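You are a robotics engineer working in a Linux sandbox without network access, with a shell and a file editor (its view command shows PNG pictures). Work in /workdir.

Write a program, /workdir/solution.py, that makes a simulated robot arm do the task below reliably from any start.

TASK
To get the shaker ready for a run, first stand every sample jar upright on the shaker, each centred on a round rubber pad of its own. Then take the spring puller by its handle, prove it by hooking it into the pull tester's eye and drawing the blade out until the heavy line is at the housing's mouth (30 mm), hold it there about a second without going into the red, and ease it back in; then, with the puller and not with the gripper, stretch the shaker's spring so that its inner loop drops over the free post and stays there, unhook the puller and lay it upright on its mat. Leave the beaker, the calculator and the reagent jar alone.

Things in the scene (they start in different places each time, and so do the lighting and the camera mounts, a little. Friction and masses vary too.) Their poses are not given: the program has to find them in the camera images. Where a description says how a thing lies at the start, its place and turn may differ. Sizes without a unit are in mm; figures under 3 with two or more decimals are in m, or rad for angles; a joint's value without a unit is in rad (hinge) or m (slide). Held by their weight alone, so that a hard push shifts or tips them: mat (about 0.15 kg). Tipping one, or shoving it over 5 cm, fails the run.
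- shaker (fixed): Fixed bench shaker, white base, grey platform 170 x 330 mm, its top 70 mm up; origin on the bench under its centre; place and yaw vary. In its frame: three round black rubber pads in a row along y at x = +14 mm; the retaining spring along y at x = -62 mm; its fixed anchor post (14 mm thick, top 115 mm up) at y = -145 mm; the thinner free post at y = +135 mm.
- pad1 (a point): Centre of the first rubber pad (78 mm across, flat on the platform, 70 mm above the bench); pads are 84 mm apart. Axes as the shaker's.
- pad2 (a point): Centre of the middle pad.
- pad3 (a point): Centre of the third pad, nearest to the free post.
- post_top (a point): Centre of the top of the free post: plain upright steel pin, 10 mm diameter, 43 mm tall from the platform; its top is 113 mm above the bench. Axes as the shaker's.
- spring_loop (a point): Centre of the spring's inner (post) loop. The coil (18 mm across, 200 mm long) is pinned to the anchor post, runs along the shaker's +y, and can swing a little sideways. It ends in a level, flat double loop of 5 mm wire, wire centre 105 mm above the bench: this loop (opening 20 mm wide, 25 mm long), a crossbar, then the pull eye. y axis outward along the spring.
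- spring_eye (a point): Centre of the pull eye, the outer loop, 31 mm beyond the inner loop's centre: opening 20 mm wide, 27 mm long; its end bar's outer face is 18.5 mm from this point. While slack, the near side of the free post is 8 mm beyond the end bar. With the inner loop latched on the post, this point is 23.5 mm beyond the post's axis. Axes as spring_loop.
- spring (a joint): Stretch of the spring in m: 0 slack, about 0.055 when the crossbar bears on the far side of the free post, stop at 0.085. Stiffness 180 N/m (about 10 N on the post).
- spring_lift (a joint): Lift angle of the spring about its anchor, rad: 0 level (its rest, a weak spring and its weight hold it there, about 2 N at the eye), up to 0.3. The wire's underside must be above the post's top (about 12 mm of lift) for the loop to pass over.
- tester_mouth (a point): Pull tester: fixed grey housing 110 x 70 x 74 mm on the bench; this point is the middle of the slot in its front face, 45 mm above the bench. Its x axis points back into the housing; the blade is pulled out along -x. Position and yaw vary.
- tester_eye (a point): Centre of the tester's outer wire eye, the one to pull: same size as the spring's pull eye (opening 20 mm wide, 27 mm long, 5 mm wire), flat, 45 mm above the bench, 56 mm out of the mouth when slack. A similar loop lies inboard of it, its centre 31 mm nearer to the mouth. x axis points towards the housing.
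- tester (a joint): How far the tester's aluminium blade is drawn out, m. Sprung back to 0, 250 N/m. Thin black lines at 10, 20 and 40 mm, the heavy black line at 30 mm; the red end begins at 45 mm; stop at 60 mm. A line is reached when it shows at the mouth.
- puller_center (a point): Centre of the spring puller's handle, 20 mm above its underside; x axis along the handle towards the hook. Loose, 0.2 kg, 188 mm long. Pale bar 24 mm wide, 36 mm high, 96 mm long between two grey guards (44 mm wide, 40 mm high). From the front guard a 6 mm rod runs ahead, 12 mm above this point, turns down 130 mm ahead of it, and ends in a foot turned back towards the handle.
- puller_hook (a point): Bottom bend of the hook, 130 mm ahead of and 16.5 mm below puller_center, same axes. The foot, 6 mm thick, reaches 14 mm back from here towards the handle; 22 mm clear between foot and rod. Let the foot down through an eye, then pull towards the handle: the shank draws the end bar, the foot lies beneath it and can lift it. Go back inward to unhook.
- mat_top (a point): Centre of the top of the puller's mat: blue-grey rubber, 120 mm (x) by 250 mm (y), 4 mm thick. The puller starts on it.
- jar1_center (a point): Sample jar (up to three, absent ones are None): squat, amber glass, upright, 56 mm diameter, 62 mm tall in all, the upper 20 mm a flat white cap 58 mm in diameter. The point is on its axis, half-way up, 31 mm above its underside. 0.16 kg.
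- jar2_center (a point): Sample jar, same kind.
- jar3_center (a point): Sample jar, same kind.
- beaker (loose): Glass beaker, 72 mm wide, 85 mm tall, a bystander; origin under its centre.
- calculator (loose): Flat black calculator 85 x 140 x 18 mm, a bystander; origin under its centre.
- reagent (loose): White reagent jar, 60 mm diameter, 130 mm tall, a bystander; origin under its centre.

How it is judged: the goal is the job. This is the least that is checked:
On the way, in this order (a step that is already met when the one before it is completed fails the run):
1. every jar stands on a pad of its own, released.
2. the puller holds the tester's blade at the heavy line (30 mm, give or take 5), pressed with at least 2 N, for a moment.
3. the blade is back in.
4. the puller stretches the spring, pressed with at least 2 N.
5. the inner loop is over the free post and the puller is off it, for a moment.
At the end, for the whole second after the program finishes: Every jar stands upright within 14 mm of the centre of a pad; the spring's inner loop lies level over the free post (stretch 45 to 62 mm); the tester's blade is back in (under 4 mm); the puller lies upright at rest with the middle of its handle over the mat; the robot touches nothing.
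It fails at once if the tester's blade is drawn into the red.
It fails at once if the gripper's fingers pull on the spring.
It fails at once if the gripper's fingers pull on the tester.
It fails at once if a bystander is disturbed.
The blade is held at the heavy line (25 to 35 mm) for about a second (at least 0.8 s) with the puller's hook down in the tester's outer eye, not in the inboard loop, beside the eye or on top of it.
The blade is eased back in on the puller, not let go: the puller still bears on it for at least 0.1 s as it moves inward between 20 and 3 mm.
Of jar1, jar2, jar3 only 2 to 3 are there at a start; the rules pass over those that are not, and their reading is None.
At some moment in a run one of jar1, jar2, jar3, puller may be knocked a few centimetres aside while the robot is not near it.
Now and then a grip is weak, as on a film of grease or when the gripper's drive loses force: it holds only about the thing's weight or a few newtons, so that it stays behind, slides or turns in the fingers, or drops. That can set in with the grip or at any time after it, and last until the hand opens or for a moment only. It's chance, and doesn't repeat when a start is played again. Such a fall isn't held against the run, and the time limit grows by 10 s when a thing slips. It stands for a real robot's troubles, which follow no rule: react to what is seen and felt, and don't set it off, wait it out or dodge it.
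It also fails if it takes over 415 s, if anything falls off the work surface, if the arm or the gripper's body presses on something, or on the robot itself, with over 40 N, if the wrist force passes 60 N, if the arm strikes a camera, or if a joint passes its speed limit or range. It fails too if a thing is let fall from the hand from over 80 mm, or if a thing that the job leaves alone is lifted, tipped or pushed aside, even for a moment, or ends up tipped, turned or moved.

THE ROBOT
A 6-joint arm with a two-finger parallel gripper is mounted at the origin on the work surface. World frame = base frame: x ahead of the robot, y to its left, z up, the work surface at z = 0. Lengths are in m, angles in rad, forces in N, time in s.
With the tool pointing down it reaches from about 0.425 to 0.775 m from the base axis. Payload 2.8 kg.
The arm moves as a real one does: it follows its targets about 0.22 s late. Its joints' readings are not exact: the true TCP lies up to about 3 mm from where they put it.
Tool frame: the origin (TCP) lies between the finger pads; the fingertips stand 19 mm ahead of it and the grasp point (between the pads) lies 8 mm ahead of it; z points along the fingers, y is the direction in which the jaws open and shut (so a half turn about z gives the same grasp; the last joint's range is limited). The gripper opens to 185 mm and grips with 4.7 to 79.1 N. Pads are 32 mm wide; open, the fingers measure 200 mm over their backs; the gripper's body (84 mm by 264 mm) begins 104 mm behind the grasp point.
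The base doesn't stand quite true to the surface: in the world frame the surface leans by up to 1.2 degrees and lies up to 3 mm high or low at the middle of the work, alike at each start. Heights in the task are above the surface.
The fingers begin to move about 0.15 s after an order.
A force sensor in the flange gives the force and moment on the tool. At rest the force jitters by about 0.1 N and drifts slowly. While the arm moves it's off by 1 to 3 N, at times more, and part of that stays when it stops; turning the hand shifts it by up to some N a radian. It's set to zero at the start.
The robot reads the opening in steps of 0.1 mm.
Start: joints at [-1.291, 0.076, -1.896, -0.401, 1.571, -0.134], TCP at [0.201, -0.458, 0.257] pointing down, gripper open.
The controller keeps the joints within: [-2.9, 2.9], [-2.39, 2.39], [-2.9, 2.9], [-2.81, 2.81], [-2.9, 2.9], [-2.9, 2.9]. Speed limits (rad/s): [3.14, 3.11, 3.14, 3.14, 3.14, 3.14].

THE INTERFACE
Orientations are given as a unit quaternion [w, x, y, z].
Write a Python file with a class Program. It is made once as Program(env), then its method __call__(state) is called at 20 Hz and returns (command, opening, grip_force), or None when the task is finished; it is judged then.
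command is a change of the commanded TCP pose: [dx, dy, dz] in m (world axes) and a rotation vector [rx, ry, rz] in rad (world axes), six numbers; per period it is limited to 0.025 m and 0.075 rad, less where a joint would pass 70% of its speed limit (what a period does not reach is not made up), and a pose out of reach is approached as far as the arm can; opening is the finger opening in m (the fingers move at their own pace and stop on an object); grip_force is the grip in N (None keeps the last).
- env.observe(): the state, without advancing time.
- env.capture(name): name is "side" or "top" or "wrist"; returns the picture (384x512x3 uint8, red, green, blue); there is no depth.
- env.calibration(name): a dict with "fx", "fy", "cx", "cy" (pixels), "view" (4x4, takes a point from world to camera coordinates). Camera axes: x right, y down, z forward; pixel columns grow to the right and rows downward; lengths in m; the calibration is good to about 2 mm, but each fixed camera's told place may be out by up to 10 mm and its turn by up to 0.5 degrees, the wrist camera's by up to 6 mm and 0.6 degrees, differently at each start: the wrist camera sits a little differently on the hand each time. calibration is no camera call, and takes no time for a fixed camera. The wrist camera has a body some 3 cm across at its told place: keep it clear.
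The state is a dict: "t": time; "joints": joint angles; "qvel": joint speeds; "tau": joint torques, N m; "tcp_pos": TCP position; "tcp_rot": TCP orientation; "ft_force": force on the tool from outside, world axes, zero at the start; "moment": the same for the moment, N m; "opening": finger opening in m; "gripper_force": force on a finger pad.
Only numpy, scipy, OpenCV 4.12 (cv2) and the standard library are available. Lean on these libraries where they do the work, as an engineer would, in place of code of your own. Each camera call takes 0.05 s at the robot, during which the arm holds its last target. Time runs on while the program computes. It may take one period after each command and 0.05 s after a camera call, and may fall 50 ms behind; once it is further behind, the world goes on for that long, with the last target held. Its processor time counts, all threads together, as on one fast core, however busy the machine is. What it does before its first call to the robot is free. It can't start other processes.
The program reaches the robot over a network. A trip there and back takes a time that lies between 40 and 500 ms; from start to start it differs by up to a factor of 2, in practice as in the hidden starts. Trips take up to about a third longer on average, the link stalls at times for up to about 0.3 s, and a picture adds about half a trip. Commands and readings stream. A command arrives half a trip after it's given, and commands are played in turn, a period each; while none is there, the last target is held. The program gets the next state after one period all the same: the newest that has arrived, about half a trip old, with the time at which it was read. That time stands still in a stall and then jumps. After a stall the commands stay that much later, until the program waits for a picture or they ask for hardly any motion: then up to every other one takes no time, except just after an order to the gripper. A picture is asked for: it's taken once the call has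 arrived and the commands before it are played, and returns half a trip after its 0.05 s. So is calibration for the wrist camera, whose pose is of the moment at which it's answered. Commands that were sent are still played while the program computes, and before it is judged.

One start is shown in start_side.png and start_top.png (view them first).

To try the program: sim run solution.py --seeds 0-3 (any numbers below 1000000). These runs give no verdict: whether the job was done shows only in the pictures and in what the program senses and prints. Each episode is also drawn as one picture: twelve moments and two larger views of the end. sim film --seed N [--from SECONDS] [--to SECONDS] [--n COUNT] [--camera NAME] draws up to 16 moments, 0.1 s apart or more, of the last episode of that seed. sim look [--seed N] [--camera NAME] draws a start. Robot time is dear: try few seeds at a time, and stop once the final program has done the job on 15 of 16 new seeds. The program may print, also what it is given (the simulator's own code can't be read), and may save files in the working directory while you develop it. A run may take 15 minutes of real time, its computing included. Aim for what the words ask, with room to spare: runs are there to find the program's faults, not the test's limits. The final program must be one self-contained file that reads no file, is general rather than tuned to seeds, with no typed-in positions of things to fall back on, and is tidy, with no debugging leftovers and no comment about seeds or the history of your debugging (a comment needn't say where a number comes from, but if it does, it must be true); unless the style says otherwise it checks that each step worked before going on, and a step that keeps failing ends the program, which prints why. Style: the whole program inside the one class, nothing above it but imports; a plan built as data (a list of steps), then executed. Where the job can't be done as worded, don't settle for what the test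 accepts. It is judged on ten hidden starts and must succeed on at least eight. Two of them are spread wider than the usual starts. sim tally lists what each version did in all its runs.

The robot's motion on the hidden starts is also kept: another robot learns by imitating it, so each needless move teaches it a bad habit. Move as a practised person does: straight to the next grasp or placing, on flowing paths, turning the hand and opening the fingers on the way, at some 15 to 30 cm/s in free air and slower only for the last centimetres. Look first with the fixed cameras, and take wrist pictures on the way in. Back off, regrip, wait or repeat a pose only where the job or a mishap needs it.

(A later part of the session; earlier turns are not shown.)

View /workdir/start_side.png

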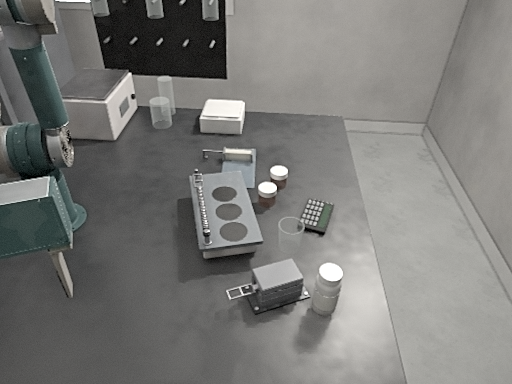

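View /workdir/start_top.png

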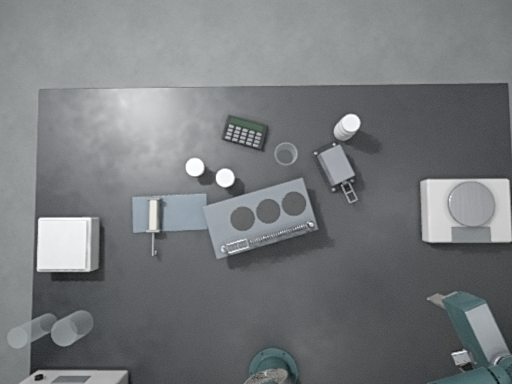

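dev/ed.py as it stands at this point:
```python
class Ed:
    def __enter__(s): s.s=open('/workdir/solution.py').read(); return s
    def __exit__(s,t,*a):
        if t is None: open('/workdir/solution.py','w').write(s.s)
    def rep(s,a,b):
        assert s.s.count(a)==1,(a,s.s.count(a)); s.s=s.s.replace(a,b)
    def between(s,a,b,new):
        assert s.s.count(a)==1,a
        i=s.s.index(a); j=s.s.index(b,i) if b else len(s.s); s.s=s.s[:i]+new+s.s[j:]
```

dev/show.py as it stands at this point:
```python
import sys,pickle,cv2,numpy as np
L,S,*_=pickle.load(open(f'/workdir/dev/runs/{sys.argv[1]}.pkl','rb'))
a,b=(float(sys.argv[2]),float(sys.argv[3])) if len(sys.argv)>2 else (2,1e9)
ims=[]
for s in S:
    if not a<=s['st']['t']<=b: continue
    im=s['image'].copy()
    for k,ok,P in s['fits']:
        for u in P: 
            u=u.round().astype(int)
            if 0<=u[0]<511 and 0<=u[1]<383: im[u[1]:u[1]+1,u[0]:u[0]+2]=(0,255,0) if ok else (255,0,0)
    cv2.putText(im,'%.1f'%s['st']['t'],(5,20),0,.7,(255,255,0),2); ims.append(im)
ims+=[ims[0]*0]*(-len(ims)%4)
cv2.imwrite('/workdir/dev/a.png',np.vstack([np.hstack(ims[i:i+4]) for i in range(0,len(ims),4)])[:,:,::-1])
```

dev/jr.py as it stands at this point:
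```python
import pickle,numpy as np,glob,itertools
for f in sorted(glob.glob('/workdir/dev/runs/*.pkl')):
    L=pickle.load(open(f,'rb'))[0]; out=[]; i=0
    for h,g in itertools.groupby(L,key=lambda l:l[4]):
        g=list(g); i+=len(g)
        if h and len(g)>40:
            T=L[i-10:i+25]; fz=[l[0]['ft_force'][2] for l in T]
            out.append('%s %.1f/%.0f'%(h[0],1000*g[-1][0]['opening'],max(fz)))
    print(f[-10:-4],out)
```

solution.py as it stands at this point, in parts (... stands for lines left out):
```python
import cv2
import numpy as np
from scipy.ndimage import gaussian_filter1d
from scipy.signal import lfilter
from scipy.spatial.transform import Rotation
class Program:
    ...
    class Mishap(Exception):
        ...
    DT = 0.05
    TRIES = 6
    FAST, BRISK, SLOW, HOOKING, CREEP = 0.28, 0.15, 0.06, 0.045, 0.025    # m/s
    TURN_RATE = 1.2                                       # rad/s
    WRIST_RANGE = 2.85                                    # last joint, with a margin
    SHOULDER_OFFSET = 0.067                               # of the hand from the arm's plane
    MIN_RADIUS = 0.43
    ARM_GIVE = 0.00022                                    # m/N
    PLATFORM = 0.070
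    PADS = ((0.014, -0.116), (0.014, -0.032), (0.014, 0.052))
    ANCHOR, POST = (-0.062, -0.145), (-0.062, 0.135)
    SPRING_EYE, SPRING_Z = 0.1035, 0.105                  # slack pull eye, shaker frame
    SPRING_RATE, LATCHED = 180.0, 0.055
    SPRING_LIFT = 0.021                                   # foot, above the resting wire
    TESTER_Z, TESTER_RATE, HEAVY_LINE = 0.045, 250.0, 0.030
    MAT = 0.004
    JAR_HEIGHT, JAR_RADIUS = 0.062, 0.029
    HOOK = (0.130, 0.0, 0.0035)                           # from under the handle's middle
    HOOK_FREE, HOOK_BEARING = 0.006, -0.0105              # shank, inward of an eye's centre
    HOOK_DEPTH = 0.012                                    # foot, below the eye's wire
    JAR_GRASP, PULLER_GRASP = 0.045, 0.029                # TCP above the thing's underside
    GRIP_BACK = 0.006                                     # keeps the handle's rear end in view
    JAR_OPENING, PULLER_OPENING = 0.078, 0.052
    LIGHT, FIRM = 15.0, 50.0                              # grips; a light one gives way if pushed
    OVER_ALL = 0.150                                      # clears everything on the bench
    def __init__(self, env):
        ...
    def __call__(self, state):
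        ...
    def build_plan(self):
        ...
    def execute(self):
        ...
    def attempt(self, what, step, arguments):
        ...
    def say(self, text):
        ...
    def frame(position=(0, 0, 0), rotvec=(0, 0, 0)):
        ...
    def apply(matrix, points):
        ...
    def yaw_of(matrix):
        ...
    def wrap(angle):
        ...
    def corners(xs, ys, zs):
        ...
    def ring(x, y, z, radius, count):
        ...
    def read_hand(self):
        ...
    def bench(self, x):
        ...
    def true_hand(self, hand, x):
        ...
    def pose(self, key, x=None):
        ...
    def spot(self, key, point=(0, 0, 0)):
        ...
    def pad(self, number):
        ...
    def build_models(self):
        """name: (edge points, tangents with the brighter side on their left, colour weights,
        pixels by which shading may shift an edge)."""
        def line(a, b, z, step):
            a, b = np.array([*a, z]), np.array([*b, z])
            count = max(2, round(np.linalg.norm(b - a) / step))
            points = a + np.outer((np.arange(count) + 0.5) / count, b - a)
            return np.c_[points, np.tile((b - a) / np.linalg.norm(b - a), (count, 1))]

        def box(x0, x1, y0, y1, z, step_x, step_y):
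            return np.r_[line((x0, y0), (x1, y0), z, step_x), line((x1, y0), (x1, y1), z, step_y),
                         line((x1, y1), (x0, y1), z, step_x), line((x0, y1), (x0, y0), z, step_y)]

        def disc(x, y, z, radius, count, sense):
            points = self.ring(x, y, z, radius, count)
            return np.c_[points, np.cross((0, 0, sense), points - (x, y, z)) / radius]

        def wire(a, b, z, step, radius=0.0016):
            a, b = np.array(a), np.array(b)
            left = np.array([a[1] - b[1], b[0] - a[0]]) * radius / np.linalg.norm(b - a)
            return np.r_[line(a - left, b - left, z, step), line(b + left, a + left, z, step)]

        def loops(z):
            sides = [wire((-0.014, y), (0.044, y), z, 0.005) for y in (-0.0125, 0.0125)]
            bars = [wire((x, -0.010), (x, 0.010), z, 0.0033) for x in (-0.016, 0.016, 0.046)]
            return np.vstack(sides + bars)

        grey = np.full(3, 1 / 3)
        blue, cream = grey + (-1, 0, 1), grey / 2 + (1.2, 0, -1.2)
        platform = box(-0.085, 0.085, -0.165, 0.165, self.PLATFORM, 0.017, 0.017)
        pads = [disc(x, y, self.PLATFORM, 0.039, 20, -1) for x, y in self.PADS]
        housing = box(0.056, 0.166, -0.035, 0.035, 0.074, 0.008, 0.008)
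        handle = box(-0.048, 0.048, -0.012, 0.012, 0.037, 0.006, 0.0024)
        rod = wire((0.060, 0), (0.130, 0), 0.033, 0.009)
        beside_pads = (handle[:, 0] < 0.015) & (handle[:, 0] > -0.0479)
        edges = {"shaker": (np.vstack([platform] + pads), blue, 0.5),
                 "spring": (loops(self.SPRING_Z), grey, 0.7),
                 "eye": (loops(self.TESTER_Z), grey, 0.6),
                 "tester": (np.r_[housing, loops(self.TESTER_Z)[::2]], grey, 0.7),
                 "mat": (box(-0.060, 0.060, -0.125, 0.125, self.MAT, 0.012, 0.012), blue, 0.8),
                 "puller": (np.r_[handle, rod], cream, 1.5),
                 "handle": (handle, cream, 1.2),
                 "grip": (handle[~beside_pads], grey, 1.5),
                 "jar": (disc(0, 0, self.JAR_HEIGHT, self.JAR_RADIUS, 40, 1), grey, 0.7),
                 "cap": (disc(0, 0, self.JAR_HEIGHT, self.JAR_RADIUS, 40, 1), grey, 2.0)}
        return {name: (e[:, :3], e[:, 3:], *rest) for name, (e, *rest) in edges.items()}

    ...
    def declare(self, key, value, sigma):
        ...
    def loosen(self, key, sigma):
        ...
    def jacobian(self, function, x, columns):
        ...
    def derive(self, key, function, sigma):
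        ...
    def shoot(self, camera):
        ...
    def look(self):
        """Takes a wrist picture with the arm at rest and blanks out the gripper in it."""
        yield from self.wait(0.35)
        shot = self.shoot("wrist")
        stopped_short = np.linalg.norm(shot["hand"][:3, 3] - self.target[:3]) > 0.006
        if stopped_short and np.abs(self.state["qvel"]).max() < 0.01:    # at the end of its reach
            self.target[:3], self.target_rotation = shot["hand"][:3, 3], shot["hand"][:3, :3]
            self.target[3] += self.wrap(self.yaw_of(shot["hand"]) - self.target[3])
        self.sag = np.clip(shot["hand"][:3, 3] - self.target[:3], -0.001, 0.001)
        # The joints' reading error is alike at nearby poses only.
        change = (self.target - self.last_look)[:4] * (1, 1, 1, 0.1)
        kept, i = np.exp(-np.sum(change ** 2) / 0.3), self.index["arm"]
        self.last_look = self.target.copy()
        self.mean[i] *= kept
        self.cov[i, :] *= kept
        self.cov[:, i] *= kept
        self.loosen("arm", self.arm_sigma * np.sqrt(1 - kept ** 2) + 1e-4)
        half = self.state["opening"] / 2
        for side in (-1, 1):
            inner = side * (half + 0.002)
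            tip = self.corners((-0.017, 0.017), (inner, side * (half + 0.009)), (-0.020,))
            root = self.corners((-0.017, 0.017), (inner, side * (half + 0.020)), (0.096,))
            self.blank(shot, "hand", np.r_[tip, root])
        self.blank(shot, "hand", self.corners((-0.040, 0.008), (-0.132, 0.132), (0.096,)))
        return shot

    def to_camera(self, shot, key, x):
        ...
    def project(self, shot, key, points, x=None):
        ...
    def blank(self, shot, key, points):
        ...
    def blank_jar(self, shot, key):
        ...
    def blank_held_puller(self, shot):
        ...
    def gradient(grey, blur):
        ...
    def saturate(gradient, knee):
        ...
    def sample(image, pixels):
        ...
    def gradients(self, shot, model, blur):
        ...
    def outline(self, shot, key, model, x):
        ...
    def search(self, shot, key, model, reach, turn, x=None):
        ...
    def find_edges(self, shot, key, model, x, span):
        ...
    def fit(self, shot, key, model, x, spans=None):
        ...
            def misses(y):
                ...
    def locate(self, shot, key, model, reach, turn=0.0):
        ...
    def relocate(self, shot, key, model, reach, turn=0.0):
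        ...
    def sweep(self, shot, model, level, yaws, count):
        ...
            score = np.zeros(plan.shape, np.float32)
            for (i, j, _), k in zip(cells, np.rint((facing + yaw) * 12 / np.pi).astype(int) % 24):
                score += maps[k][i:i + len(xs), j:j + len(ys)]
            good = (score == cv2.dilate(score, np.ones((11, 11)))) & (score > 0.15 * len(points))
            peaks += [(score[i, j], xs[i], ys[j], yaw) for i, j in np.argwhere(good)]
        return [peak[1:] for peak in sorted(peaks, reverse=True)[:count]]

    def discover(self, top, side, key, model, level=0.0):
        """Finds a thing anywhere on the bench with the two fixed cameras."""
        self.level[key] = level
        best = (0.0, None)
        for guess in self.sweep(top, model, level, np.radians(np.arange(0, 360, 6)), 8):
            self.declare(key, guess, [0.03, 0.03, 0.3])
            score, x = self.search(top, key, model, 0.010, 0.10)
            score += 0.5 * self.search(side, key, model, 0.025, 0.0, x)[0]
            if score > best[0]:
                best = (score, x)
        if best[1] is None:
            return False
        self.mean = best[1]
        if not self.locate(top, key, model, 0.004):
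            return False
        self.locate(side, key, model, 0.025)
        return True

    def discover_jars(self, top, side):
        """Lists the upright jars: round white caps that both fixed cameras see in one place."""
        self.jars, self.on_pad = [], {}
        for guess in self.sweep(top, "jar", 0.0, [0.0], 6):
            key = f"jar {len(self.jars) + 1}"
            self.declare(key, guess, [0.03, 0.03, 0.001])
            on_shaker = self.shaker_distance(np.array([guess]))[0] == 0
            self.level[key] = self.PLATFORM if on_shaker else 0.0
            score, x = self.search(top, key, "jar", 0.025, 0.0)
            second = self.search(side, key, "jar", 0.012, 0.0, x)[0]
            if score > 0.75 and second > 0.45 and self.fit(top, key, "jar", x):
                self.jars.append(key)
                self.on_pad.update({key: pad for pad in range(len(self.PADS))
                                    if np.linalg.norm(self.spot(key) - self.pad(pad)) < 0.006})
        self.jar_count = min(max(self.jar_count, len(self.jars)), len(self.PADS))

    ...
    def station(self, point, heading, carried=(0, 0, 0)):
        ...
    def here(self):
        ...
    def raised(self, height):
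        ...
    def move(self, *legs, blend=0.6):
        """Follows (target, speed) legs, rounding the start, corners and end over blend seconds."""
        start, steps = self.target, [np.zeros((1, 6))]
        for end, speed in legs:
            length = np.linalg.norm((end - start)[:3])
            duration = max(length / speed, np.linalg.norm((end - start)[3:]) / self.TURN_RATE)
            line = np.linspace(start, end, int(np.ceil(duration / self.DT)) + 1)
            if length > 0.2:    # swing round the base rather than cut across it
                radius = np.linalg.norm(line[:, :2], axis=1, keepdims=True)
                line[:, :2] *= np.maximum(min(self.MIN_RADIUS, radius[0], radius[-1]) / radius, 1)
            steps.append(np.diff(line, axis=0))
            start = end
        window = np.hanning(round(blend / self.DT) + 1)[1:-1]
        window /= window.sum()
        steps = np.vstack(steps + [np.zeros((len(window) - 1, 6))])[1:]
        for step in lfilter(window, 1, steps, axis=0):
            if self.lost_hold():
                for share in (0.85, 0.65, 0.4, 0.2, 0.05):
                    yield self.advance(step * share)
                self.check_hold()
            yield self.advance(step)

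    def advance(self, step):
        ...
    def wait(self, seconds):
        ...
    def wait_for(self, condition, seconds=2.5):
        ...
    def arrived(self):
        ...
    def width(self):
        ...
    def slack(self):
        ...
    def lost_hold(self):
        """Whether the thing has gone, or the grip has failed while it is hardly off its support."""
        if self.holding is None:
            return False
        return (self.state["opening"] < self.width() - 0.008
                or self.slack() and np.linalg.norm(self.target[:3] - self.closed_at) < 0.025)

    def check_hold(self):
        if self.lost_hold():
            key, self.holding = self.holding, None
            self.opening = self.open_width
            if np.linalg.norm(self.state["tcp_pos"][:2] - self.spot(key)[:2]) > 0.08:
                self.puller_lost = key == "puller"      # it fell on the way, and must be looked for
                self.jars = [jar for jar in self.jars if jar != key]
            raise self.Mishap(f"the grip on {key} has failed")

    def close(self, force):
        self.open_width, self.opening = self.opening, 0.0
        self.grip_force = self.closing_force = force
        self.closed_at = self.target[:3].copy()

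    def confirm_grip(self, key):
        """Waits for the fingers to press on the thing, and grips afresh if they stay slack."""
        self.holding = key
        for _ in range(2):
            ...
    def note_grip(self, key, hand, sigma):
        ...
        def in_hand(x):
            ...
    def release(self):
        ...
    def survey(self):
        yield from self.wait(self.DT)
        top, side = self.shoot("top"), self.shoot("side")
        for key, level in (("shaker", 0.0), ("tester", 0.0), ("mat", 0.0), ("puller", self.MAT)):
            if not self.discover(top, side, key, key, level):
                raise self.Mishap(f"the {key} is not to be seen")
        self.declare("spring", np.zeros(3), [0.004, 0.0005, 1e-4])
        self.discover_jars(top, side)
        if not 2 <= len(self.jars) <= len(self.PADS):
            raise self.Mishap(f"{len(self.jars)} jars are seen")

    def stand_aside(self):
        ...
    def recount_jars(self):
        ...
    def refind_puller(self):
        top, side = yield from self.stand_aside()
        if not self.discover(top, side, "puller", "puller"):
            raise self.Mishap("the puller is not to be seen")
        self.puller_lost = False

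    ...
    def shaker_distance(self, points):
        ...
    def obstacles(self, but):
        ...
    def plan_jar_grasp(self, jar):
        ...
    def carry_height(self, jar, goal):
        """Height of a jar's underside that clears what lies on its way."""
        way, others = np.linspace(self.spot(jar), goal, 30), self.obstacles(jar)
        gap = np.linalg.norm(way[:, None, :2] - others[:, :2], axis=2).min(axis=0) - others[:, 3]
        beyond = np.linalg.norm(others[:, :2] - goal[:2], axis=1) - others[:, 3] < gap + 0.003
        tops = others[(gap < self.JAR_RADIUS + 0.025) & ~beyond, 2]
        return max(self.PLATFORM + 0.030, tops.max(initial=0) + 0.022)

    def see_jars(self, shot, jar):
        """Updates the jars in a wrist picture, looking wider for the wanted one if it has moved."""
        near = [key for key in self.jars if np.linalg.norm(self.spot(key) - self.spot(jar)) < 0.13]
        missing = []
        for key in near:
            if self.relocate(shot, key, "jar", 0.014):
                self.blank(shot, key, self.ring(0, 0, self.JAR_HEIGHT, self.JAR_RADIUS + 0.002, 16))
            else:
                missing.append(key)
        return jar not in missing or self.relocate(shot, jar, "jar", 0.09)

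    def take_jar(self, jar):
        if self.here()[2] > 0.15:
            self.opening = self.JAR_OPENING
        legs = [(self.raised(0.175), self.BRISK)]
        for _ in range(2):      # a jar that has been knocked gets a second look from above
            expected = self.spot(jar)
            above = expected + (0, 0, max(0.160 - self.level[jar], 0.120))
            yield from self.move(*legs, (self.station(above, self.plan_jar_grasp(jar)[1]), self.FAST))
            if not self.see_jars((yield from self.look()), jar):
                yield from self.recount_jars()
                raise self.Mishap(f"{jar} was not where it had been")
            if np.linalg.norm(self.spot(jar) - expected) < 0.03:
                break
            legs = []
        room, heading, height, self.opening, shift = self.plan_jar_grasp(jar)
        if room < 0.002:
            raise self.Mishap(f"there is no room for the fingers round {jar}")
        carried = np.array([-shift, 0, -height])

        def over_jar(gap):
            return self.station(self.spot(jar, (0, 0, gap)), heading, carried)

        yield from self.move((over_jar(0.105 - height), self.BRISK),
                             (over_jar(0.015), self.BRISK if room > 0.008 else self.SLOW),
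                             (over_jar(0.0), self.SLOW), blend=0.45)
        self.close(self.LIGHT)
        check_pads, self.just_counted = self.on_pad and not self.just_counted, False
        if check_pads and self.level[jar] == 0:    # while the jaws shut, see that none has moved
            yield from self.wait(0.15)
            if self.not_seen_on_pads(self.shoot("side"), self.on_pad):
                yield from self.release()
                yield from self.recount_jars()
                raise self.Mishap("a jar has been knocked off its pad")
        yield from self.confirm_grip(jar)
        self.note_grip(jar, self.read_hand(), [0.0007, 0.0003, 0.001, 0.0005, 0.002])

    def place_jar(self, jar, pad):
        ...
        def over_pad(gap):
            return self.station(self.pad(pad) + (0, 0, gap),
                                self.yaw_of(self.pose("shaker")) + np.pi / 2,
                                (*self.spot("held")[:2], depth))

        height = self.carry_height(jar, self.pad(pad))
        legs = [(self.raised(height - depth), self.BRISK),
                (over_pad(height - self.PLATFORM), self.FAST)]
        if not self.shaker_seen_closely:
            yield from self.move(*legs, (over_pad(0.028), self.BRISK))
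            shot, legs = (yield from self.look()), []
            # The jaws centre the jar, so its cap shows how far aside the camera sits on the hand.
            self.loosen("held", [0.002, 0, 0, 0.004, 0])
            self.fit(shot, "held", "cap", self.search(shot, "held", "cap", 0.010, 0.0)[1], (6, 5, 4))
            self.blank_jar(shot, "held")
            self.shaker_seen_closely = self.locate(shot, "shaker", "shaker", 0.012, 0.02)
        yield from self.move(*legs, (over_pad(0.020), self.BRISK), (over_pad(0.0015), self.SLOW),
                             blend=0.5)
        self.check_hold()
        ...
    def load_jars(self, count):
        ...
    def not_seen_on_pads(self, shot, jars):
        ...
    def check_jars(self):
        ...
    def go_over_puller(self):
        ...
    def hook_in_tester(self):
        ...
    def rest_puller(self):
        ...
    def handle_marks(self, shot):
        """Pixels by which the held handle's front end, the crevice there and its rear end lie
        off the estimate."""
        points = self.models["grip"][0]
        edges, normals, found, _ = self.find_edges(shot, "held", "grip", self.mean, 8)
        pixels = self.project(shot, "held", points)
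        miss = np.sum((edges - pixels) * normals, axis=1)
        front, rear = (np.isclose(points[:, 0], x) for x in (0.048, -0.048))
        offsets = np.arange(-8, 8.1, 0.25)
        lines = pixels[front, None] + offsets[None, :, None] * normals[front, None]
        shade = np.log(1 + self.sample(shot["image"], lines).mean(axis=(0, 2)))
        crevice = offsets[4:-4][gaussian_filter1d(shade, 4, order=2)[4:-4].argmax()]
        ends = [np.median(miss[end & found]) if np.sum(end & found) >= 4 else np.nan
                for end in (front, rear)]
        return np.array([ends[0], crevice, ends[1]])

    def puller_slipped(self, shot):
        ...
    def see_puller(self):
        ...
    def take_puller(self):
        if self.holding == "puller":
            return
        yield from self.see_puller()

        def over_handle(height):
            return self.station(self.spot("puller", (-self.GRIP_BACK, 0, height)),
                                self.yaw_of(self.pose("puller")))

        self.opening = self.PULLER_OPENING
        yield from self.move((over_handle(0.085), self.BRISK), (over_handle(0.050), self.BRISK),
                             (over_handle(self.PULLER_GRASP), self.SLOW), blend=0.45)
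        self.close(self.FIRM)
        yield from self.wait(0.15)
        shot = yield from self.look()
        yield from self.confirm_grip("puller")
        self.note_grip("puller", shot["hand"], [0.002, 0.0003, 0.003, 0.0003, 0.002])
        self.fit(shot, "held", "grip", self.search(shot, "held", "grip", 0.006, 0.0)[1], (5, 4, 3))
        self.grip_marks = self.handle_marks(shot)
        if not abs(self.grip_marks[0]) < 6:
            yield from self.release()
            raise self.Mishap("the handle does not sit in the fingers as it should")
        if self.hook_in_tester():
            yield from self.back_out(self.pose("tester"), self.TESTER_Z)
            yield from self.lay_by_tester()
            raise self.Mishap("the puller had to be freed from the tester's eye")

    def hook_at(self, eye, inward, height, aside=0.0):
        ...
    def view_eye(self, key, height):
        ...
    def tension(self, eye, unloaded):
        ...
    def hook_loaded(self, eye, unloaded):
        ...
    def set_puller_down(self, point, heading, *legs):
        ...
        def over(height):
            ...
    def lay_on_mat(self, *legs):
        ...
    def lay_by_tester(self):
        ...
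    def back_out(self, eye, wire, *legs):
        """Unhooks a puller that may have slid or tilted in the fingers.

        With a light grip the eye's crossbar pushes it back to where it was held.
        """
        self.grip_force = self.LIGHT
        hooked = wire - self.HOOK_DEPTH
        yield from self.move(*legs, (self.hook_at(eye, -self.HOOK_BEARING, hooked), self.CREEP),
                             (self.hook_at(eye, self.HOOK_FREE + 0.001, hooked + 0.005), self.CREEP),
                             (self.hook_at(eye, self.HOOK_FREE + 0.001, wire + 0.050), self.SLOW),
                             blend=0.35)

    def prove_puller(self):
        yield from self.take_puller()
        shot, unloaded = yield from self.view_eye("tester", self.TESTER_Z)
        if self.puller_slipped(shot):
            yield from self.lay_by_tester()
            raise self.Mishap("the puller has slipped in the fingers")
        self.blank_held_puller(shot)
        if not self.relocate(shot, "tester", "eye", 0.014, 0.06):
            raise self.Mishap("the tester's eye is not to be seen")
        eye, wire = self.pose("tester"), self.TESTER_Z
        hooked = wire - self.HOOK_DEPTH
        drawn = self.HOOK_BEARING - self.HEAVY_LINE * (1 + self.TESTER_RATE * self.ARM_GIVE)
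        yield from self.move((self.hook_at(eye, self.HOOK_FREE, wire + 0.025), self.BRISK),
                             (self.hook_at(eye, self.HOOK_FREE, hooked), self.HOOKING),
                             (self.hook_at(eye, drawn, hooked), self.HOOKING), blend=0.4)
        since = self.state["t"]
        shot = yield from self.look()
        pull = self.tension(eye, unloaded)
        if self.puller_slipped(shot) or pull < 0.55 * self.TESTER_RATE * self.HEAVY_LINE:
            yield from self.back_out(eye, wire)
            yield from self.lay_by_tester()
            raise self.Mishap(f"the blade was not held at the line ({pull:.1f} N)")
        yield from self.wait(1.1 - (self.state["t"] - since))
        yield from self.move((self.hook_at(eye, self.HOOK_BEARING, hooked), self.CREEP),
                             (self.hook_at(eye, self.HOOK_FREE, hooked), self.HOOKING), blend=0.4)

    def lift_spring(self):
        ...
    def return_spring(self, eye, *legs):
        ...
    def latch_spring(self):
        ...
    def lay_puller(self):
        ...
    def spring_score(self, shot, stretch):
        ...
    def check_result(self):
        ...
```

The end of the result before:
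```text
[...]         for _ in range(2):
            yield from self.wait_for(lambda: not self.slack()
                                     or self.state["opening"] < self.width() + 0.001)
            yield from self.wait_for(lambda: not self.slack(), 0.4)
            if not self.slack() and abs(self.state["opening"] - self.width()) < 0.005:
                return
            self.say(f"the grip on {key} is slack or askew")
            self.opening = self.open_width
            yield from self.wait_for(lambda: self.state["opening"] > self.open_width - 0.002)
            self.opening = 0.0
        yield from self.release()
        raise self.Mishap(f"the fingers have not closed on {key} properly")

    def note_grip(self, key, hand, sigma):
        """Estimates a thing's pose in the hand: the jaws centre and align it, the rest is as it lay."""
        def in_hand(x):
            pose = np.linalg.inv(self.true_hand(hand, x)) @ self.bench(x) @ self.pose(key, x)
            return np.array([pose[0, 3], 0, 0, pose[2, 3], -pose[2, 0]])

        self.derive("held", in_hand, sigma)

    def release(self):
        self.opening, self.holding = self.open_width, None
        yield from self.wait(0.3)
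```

```bash
cd /workdir/dev; python3 - <<'E'
from ed import Ed
with Ed() as e:
    e.rep('''                self.check_hold()
            yield self.advance(step)''','''                self.give_up_hold()
            yield self.advance(step)''')
    e.between("    def check_hold","    def close(",'''    def check_hold(self):
        if self.lost_hold():
            self.give_up_hold()

    def give_up_hold(self):
        key, self.holding = self.holding, None
        self.opening = self.open_width
        if np.linalg.norm(self.state["tcp_pos"][:2] - self.spot(key)[:2]) > 0.08:
            self.puller_lost = key == "puller"      # it fell on the way, and must be looked for
            self.jars = [jar for jar in self.jars if jar != key]
        raise self.Mishap(f"the grip on {key} has failed")

''')
    e.between("    def see_jars","    def take_jar",'''    def see_jars(self, shot, jar):
        """Updates a jar and its neighbours from a wrist picture, looking wider for any that has moved.

        Gives whether that jar was found.
        """
        distance = {key: np.linalg.norm(self.spot(key) - self.spot(jar)) for key in self.jars}
        missing = [key for key in sorted(distance, key=distance.get) if distance[key] < 0.17]
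        for reach in (0.014, 0.09):
            for key in list(missing):
                if self.relocate(shot, key, "jar", reach):
                    self.blank(shot, key, self.ring(0, 0, self.JAR_HEIGHT, self.JAR_RADIUS + 0.002, 16))
                    missing.remove(key)
        return jar not in missing

''')
    e.between("    def discover(self","    def discover_jars",'''    def discover(self, top, side, key, level=0.0):
        """Finds a thing anywhere on the bench with the two fixed cameras."""
        self.level[key] = level
        best = (0.0, None)
        for guess in self.sweep(top, key, level, np.radians(np.arange(0, 360, 6)), 8):
            self.declare(key, guess, [0.03, 0.03, 0.3])
            score, x = self.search(top, key, key, 0.010, 0.10)
            score += 0.5 * self.search(side, key, key, 0.025, 0.0, x)[0]
            if score > best[0]:
                best = (score, x)
        if best[1] is None:
            return False
        self.mean = best[1]
        if not self.locate(top, key, key, 0.004):
            return False
        self.locate(side, key, key, 0.025)
        return True

''')
    e.rep("self.discover(top, side, key, key, level)","self.discover(top, side, key, level)")
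    e.rep('self.discover(top, side, "puller", "puller")','self.discover(top, side, "puller")')
E
cd ..; md5sum solution.py; sim run solution.py --seeds 200-207 | tee dev/f1.txt | grep -v "printed\|drawn"
```

```text
402de577a3f6865f1ce729bb5e0d7a97  solution.py
seed 200: ran (66.03 s, 1.81 s of it while the program computed)
  peaks (forces smoothed over 0.04 s; joint_speed as a share of its limit): {'wrist_N': 12.17, 'joint_speed': 0.45}
      64.5 s  done
seed 201: ran (79.65 s, 2.21 s of it while the program computed)
  peaks (forces smoothed over 0.04 s; joint_speed as a share of its limit): {'wrist_N': 11.96, 'joint_speed': 0.49}
      24.5 s  load jar 2: a jar has been knocked off its pad
      47.5 s  the grip on puller is slack or askew
      78.2 s  done
seed 202: ran (90.58 s, 2.56 s of it while the program computed)
  peaks (forces smoothed over 0.04 s; joint_speed as a share of its limit): {'wrist_N': 11.69, 'joint_speed': 0.5}
      30.3 s  prove the puller: the grip on puller has failed
      66.4 s  check the result: a jar is off its pad
      72.7 s  check the result: the grip on jar 2 has failed
      89.1 s  done
seed 203: ran (74.82 s, 2.11 s of it while the program computed)
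  peaks (forces smoothed over 0.04 s; joint_speed as a share of its limit): {'wrist_N': 12.36, 'joint_speed': 0.5}
      73.3 s  done
seed 204: ran (104.45 s, 2.43 s of it while the program computed)
  peaks (forces smoothed over 0.04 s; joint_speed as a share of its limit): {'wrist_N': 12.04, 'joint_speed': 0.45}
      32.9 s  load jar 3: a jar has been knocked off its pad
      71.4 s  prove the puller: the blade was not held at the line (7.6 N)
     102.9 s  done
seed 205: ran (111.92 s, 2.35 s of it while the program computed)
  peaks (forces smoothed over 0.04 s; joint_speed as a share of its limit): {'wrist_N': 14.91, 'joint_speed': 0.47}
      25.4 s  load jar 2: a jar has been knocked off its pad
      58.1 s  prove the puller: the puller has slipped in the fingers
      87.1 s  latch the spring: the puller has tilted under the spring
     110.4 s  done
seed 206: ran (100.93 s, 2.88 s of it while the program computed)
  peaks (forces smoothed over 0.04 s; joint_speed as a share of its limit): {'wrist_N': 8.91, 'joint_speed': 0.48}
      49.6 s  prove the puller: the puller has slipped in the fingers
      71.6 s  latch the spring: the puller has slipped in the fingers
      76.9 s  latch the spring: the handle does not sit in the fingers as it should
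      82.5 s  latch the spring: the handle does not sit in the fingers as it should
      88.0 s  latch the spring: the handle does not sit in the fingers as it should
      93.5 s  latch the spring: the handle does not sit in the fingers as it should
      99.0 s  latch the spring: the handle does not sit in the fingers as it should
      99.0 s  stopped: could not latch the spring
seed 207: ran (73.38 s, 2.38 s of it while the program computed)
  peaks (forces smoothed over 0.04 s; joint_speed as a share of its limit): {'wrist_N': 11.48, 'joint_speed': 0.45}
      58.0 s  check the result: a jar is off its pad
      71.9 s  done
8 run
```

```bash
cd /workdir; python3 dev/mk.py; cp dev/rec.py dev/fr.py; cat >> dev/fr.py <<'E'
_Q=Program
class Program(_Q):
    TRIES=2
    def build_plan(s): return [('take',s.take_puller,()),('prove',s.prove_puller,()),('latch',s.latch_spring,())]
E
sim run dev/fr.py --seeds 204-206 | tee dev/o2.txt | grep -v "printed\|drawn"; python3 dev/show.py $(grep -o "tag .*" dev/o2.txt | cut -c5- | tail -1)
```

View /workdir/dev/a.png

```text
seed 204: ran (35.38 s, 1.53 s of it while the program computed)
  peaks (forces smoothed over 0.04 s; joint_speed as a share of its limit): {'wrist_N': 12.56, 'joint_speed': 0.45}
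    tag 042b95
       10.3 marks [ 1.28 -1.5   0.86] [ 0.0062  0.      0.0001 -0.03    0.0197]
       15.7 marks [-1.09 -2.5   1.06] [ 0.0062  0.      0.0001 -0.03    0.0197]
       19.5 tension [ 7.4 -0.6 -8.6]
       19.5 marks [-1.09 -2.5   1.06] [ 0.0066  0.      0.0001 -0.0298  0.0192]
       26.1 marks [-1.45 -3.    0.86] [ 0.0066  0.      0.0001 -0.0298  0.0192]
       30.2 marks [-1.27 -3.25  0.9 ] [ 0.0086  0.      0.0002 -0.0295  0.0182]
       lift [ 0.7  0.1 -2.3] [ 0.01  0.05 -0.01]
       33.7 tension [-0.1 -0.  -0.2]
      33.7 s  done
       wrist [-0.0007  0.0008  0.0048 -0.0006  0.0004 -0.0027 -0.0003 -0.0003] bench [-0.0022  0.0105  0.004 ] jars []
seed 205: ran (57.18 s, 1.96 s of it while the program computed)
  peaks (forces smoothed over 0.04 s; joint_speed as a share of its limit): {'wrist_N': 11.55, 'joint_speed': 0.46}
    tag 707154
       11.2 marks [-6.54 -7.   -0.19] [ 0.003   0.      0.0001 -0.0289  0.0025]
      11.4 s  take: the handle does not sit in the fingers as it should
      17.1 s  the grip on puller is slack or askew
       18.9 marks [-0.93 -4.25 -0.11] [ 0.0149 -0.     -0.0001 -0.0296 -0.0015]
       25.0 marks [-5.4  -6.5  -0.07] [ 0.0149 -0.     -0.0001 -0.0296 -0.0015]
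       28.8 tension [ 9.3  0.3 -1.1]
       28.8 marks [-5.42 -6.75  0.02] [ 0.0148 -0.     -0.0001 -0.0302 -0.0022]
       35.3 marks [-0.48 -1.   -0.13] [ 0.0148 -0.     -0.0001 -0.0302 -0.0022]
      38.6 s  latch: the puller has slipped in the fingers
       43.7 marks [-1.59 -3.   -0.94] [ 0.0047 -0.     -0.0002 -0.0286  0.0035]
       47.7 marks [-1.08 -2.5  -0.98] [ 0.0047 -0.     -0.0002 -0.0286  0.0035]
       51.8 marks [-1.32 -2.75 -1.01] [ 0.0024 -0.     -0.0002 -0.0286  0.0033]
       lift [ 1.   0.2 -2.3] [ 0.    0.13 -0.03]
       55.5 tension [0.4 0.5 0.4]
      55.5 s  done
       wrist [-0.002  -0.0025  0.0001 -0.0014  0.0019  0.0012 -0.0009 -0.003 ] bench [-0.0004  0.0131  0.0047] jars []
seed 206: ran (26.39 s, 1.82 s of it while the program computed)
  peaks (forces smoothed over 0.04 s; joint_speed as a share of its limit): {'wrist_N': 6.71, 'joint_speed': 0.26}
    tag 8e86d8
       11.3 marks [0.25 4.75 1.07] [ 0.0125 -0.      0.0001 -0.0297 -0.0252]
       16.9 marks [6.57 5.5  0.96] [ 0.0125 -0.      0.0001 -0.0297 -0.0252]
      19.2 s  prove: the puller has slipped in the fingers
       21.6 nofit wrist mat mat
       24.4 marks [-7.5  -7.   -0.23] [ 0.0023 -0.     -0.0001 -0.0291  0.0045]
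      24.7 s  prove: the handle does not sit in the fingers as it should
      24.7 s  stopped: could not prove
       wrist [ 0.0005 -0.0011  0.0045  0.0008  0.0005  0.0002 -0.0003  0.0013] bench [-0.0025  0.0109  0.004 ] jars []
3 run
```

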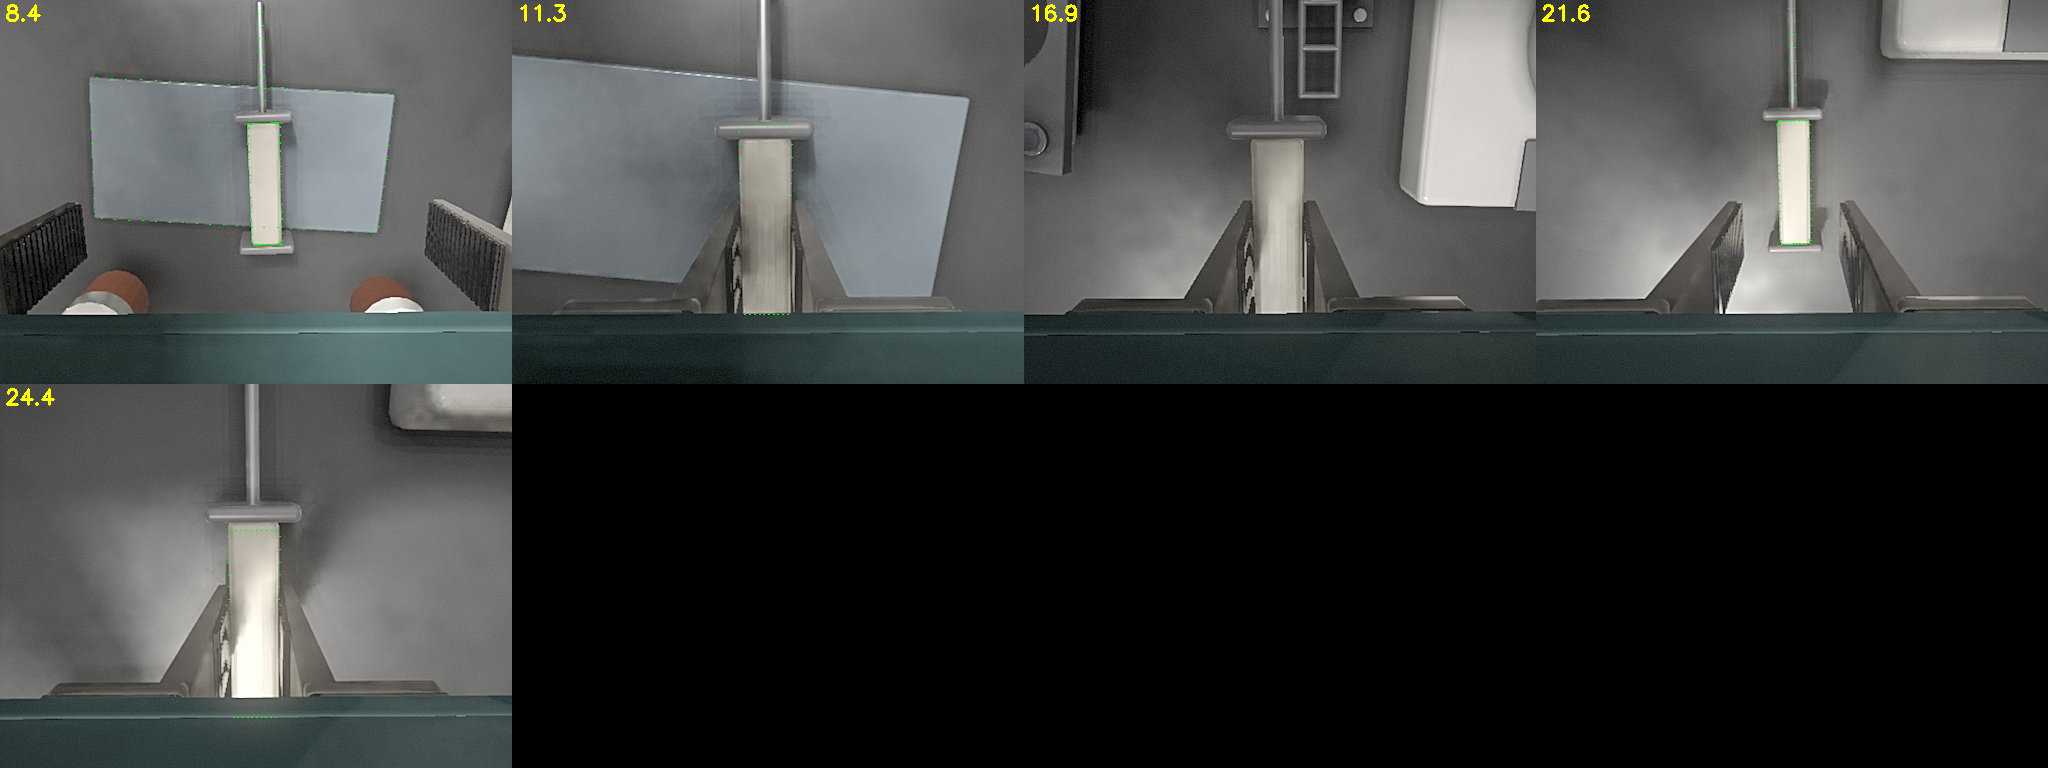

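```bash
cd /workdir/dev; python3 - <<'E'
from ed import Ed
with Ed() as e:
    e.rep('''        self.blank(shot, "hand", self.corners((-0.040, 0.008), (-0.132, 0.132), (0.096,)))
''','''        # The gripper's teal body fills the bottom rows.
        red, green = shot["image"][..., 0], shot["image"][..., 1]
        teal = np.median((green - red) / (green + red + 10), axis=1) > 0.085
        teal[:2 * len(teal) // 3], teal[-1] = False, True
        shot["clear"][teal.argmax() - 3:] = 0
''')
    e.rep('''        beside_pads = (handle[:, 0] < 0.015) & (handle[:, 0] > -0.0479)
''','')
    e.rep('''                 "grip": (handle[~beside_pads], grey, 1.5),
''','''                 "nose": (handle[handle[:, 0] > 0.015], cream, 1.5),
                 "ends": (handle[np.isclose(np.abs(handle[:, 0]), 0.048)], grey, 1.5),
''')
    e.rep('self.models["grip"][0]','self.models["ends"][0]')
    e.rep('self.find_edges(shot, "held", "grip"','self.find_edges(shot, "held", "ends"')
    e.rep('''self.fit(shot, "held", "grip", self.search(shot, "held", "grip", 0.006, 0.0)[1], (5, 4, 3))''','''self.locate(shot, "held", "nose", 0.005)''')
    e.rep("[0.002, 0.0003, 0.003, 0.0003, 0.002]","[0.0012, 0.0003, 0.003, 0.0003, 0.002]")
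    e.rep("hooked = wire - self.HOOK_DEPTH\n        drawn = self.HOOK_BEARING - self.HEAVY","hooked = wire - self.HOOK_DEPTH - 0.002     # no post limits the depth here\n        drawn = self.HOOK_BEARING - self.HEAVY")
E
cat > griptest.py <<'E'
import sys,pickle,glob,numpy as np
sys.path.insert(0,'/workdir')
from solution import Program
np.set_printoptions(precision=1,suppress=True,linewidth=200)
for f in sorted(glob.glob('runs/*.pkl')):
    L,S,cal,mount=pickle.load(open(f,'rb'))
    W=[s for s in S if s['camera']=='wrist']
    if not W or len(W[0]['index']['wrist'])<8: continue
    class E:
        observe=lambda _:s['st']; calibration=lambda _,n:cal[n]; capture=lambda _,n:s['image']
    rows=[];line=''
    for prev,s in zip([None]+W,W):
        if not(prev is not None and s['st']['opening']<.03 and prev['st']['opening']<.03):
            p=Program(E()); p.mount=mount; p.wait=lambda t:iter(()); p.mean[p.index['wrist']]=s['mean'][s['index']['wrist']]
        try: next(p.look())
        except StopIteration as e: shot=e.value
        rows.append(int(np.flatnonzero(shot['clear'].any(1)).max()))
        if not .02<s['st']['opening']<.026: continue
        if prev['st']['opening']>.03:
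            H=np.linalg.inv(s['hand'])
            q=Program(E()); q.index,q.mean,q.level=s['index'],s['mean'],s['level']
            P=np.linalg.inv(q.true_hand(s['hand'],q.mean))@q.bench(q.mean)@q.pose('puller')
            p.cov*=.1; p.declare('held',[P[0,3],0,0,P[2,3],0],[.0014,.0003,.003,.001,.002])
            ok=p.locate(shot,'held','nose',.005); ref=p.handle_marks(shot)
            line+=f"\n      {ok} dx {1000*(p.mean[p.index['held']][0]-P[0,3]):.1f} {ref} |"
        elif 'held' in p.index: line+=f" {p.handle_marks(shot)-ref}"
    print(f[-10:-4],min(rows),max(rows),line)
E
OMP_NUM_THREADS=1 python3 griptest.py
```

```text
0149e2 340 341 
      True dx 0.1 [ 0.2 -2.2 -3. ] | [-1.5 -0.5  1.3] [-1.5 -0.5  1.3] [-1.4 -0.2  0.3] [-1.5 -0.2  0.3]
042b95 322 323 
      True dx 0.4 [ 0.1 -2.8  nan] | [-2.4 -0.8  nan] [-2.5 -1.   nan] [-2.7 -1.2  nan] [-2.5 -1.8  nan]
0e6bf3 340 341 
      True dx 0.5 [ 0.9 -2.  -3.5] | [-1.4  0.2  1.1] [ nan -1.8  9.6]
      True dx -0.0 [-0.  -1.5  0.4] | [-0.1 -0.2  0.1]
      True dx -1.0 [ 0.4 -1.2  2.1] |
13ae99 339 340 
      True dx 0.6 [-0.  -1.8 -5. ] |
18f274 335 336 
      True dx 1.0 [-0.1 -1.5 -5.7] | [-1.2 -1.   1.7] [-1.3 -1.2  1.8] [-1.2 -1.5  2.1]
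      True dx 0.4 [-0.  -1.5 -4.4] | [-0.   0.   0.3] [-0.3 -0.2  0. ]
202680 323 324 
      True dx 0.4 [ 0.5 -2.2  nan] |
      True dx 0.9 [ 0.3 -2.8  nan] | [-2.  -0.2  nan] [-2.  -0.2  nan] [-1.7  0.   nan] [-1.7  0.   nan]
700361 337 338 
863729 337 339 
      True dx -0.2 [ 0.2 -1.5  nan] | [0.4 0.2 nan] [0.3 0.2 nan] [0.2 0.5 nan] [0.2 0.2 nan]
069357 331 331 
      True dx 1.2 [ 0.1 -3.5  nan] | [-2.2  0.   nan] [-2.2  0.   nan] [-0.2  1.   nan] [-0.2 -0.2  nan]
113817 338 338 
124500 329 329 
      True dx 0.2 [ 0.1 -4.2  nan] | [-2.6  0.2  nan]
37_230 343 346 
      True dx -0.3 [ 0.  -1.2 -3.8] | [ 1.   0.2 -0.4] [ 0.1  0.  -0.4] [ 0.2  0.  -0.5] [ 0.1  0.  -0.5]
37_700 338 339 
      True dx 0.7 [-0.3 -1.8 -5.2] | [ 1.   0.5 -0.9] [ 1.4  0.5 -0.9] [ nan -2.5  nan]
      True dx 0.3 [-0.  -1.5 -4.4] | [ 0.   0.2 -0. ] [-0.  0.  0.]
37_904 328 329 
      True dx 0.4 [ 0.3 -4.  -2.5] | [-1.9  0.5  0.4] [-1.8  0.5  0.5] [-2.   0.5 -0. ] [-2.1  0.5 -0. ]
29ca20 321 322 
      True dx -0.1 [ 0.1 -1.5  nan] | [1.5 1.5 nan] [ 0.5 -0.2  nan] [-0.8 -1.   nan] [-1.3 -1.2  nan]
29efd2 328 329 
      True dx 0.6 [-0.1 -1.5  nan] | [-2.3 -2.   nan] [-2.3 -2.   nan] [ nan -3.8  nan]
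      True dx 0.3 [-0.  -1.5 -2.3] | [ 0.2  0.  -0. ] [-0.1  0.  -0. ]
3b5d64 330 331 
      True dx 0.7 [ 0.2 -1.5 -4.6] | [-0.7 -0.2  0.8]
      True dx -1.9 [ 0.2 -1.   nan] |
      True dx 0.9 [-0.2 -1.5 -1.1] | [-0.1  0.   0.1] [-0.1  0.   0. ]
48a090 333 334 
      True dx -0.4 [ 0.  -1.5 -2.4] | [ 1.8  0.5 -0.6] [-4.5 -4.5  2.2]
      True dx 0.3 [ 0.1 -2.   0.7] | [0.6 0.5 0.1] [-0.2 -0.2  0. ] [-0.6  0.   0.2] [-0.7 -0.2  0.2]
4caf5f 328 329 
      True dx 0.6 [ 0.1 -1.5  nan] | [-0.5 -0.2  nan] [-2.4 -2.   nan] [-1.7 -1.8  nan] [ nan -4.8  nan]
      True dx -0.2 [ 0.  -1.5 -2. ] | [0.4 0.5 0. ] [ 0.3  0.2 -0. ]
6115a0 343 357 
      True dx -0.7 [ 0.1 -1.2 -2. ] | [ 0.1  0.  -0.5] [-0.  -0.2 -0.5] [ 0.2  0.2 -0.5] [ 0.1  0.  -0.4]
6b109d 302 302 
      True dx 0.5 [-0.  -1.8  nan] | [-0.1  0.   nan] [-0.3  0.   nan] [-0.7 -0.2  nan] [-0.8 -0.2  nan]
6c9c58 340 343 
      True dx -0.1 [ 0.4 -2.8 -3. ] | [-1.4  0.2  1.3]
      True dx -2.8 [ 0.5 -1.5  6.9] |
      True dx -2.4 [ 0.4 -1.2  6.6] |
      True dx -2.3 [ 0.3 -1.   6.2] |
      True dx 0.4 [-0.1 -1.5 -0.7] | [-0.  -0.2  0.1] [-0.1 -0.5  0. ]
707154 311 311 
      True dx 0.0 [ 0.4 -1.5  nan] |
      True dx 0.2 [ 0.2 -1.8  nan] | [1.1 1.5 nan] [0.9 1.2 nan] [1.4 1.8 nan]
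      True dx -0.0 [-0.  -1.5  nan] | [0.5 0.5 nan] [0.4 0.2 nan]
71935c 331 332 
      True dx -0.1 [ 0.  -1.2 -3.2] | [ 0.2  0.  -0.9] [ 0.2  0.  -0.9] [ 0.2  0.  -0.6] [ 0.2  0.  -0.6]
7260ba 335 336 
      True dx -0.4 [ 0.1 -1.2 -4. ] | [-0.1 -0.2  0. ] [-0.2 -0.2  0. ] [ 0.  -0.5  0. ] [-0.1 -0.8  0. ]
7b1c0a 340 341 
      True dx 0.3 [ 0.1 -1.5 -3.5] | [ 0.3  0.2 -0.2] [ 0.4  0.2 -0.2] [-0.4  0.   0.1] [-0.5 -0.2  0.1]
804a81 338 339 
      True dx 0.5 [-0.  -1.5 -3.4] | [ 0.7  0.5 -0.3] [-0.1 -1.8  0.8] [-2.2 -2.   1.7] [nan 5.5 3.3]
      True dx 0.2 [-0.  -1.2 -2.7] | [0.3 0.  0.2] [ 0.  -0.2  0.1]
8e86d8 310 313 
      True dx -1.0 [ 0.2 -1.5  nan] | [0.2 0.  nan]
      True dx 0.2 [-0.  -1.8  nan] |
9450a1 331 331 
      True dx 0.4 [-0.2 -2.2 -4.4] |
abe11b 328 329 
      True dx 0.6 [ 0.  -1.8  nan] | [-0.3  0.2  nan] [-0.4  0.   nan]
af8213 342 356 
      True dx -0.2 [ 0.1 -1.5 -5.4] | [ 0.3  0.2 -0.1] [ 0.3  0.2 -0.1] [-0.1  0.   0.8] [-0.3 -0.2  0.8]
b062ab 330 338 
      True dx -0.9 [ 0.2 -1.5  nan] | [0.1 0.2 nan] [-4.7 -4.5  nan]
      True dx 0.0 [ 0.  -1.5 -0.9] | [0.2 0.2 0.2] [-0.1  0.   0.1] [0.7 0.2 0.2] [0.2 0.  0.2]
c09cc9 338 339 
      True dx 0.5 [-0.  -1.5 -3.9] | [ 0.9  0.2 -0.5] [ 1.7  0.2 -0.4] [nan 8.5 0.1]
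      True dx 0.6 [-0.  -1.5 -3.3] | [0. 0. 0.] [0. 0. 0.]
      True dx -0.1 [ 0.2 -1.2 -2.9] | [0.2 0.  0. ] [-0.1  0.   0.1]
dad673 332 333 
      True dx -0.2 [ 0.  -1.2  nan] | [0.1 0.  nan] [0.1 0.  nan] [1.1 0.5 nan] [0.6 0.  nan]
db828a 330 331 
      True dx 0.7 [-0.1 -1.8 -4.1] | [-0.1  0.   0.8] [-0.4 -0.2  0.9] [-0.2  0.   0.1] [-0.6 -0.2  0.2]
```

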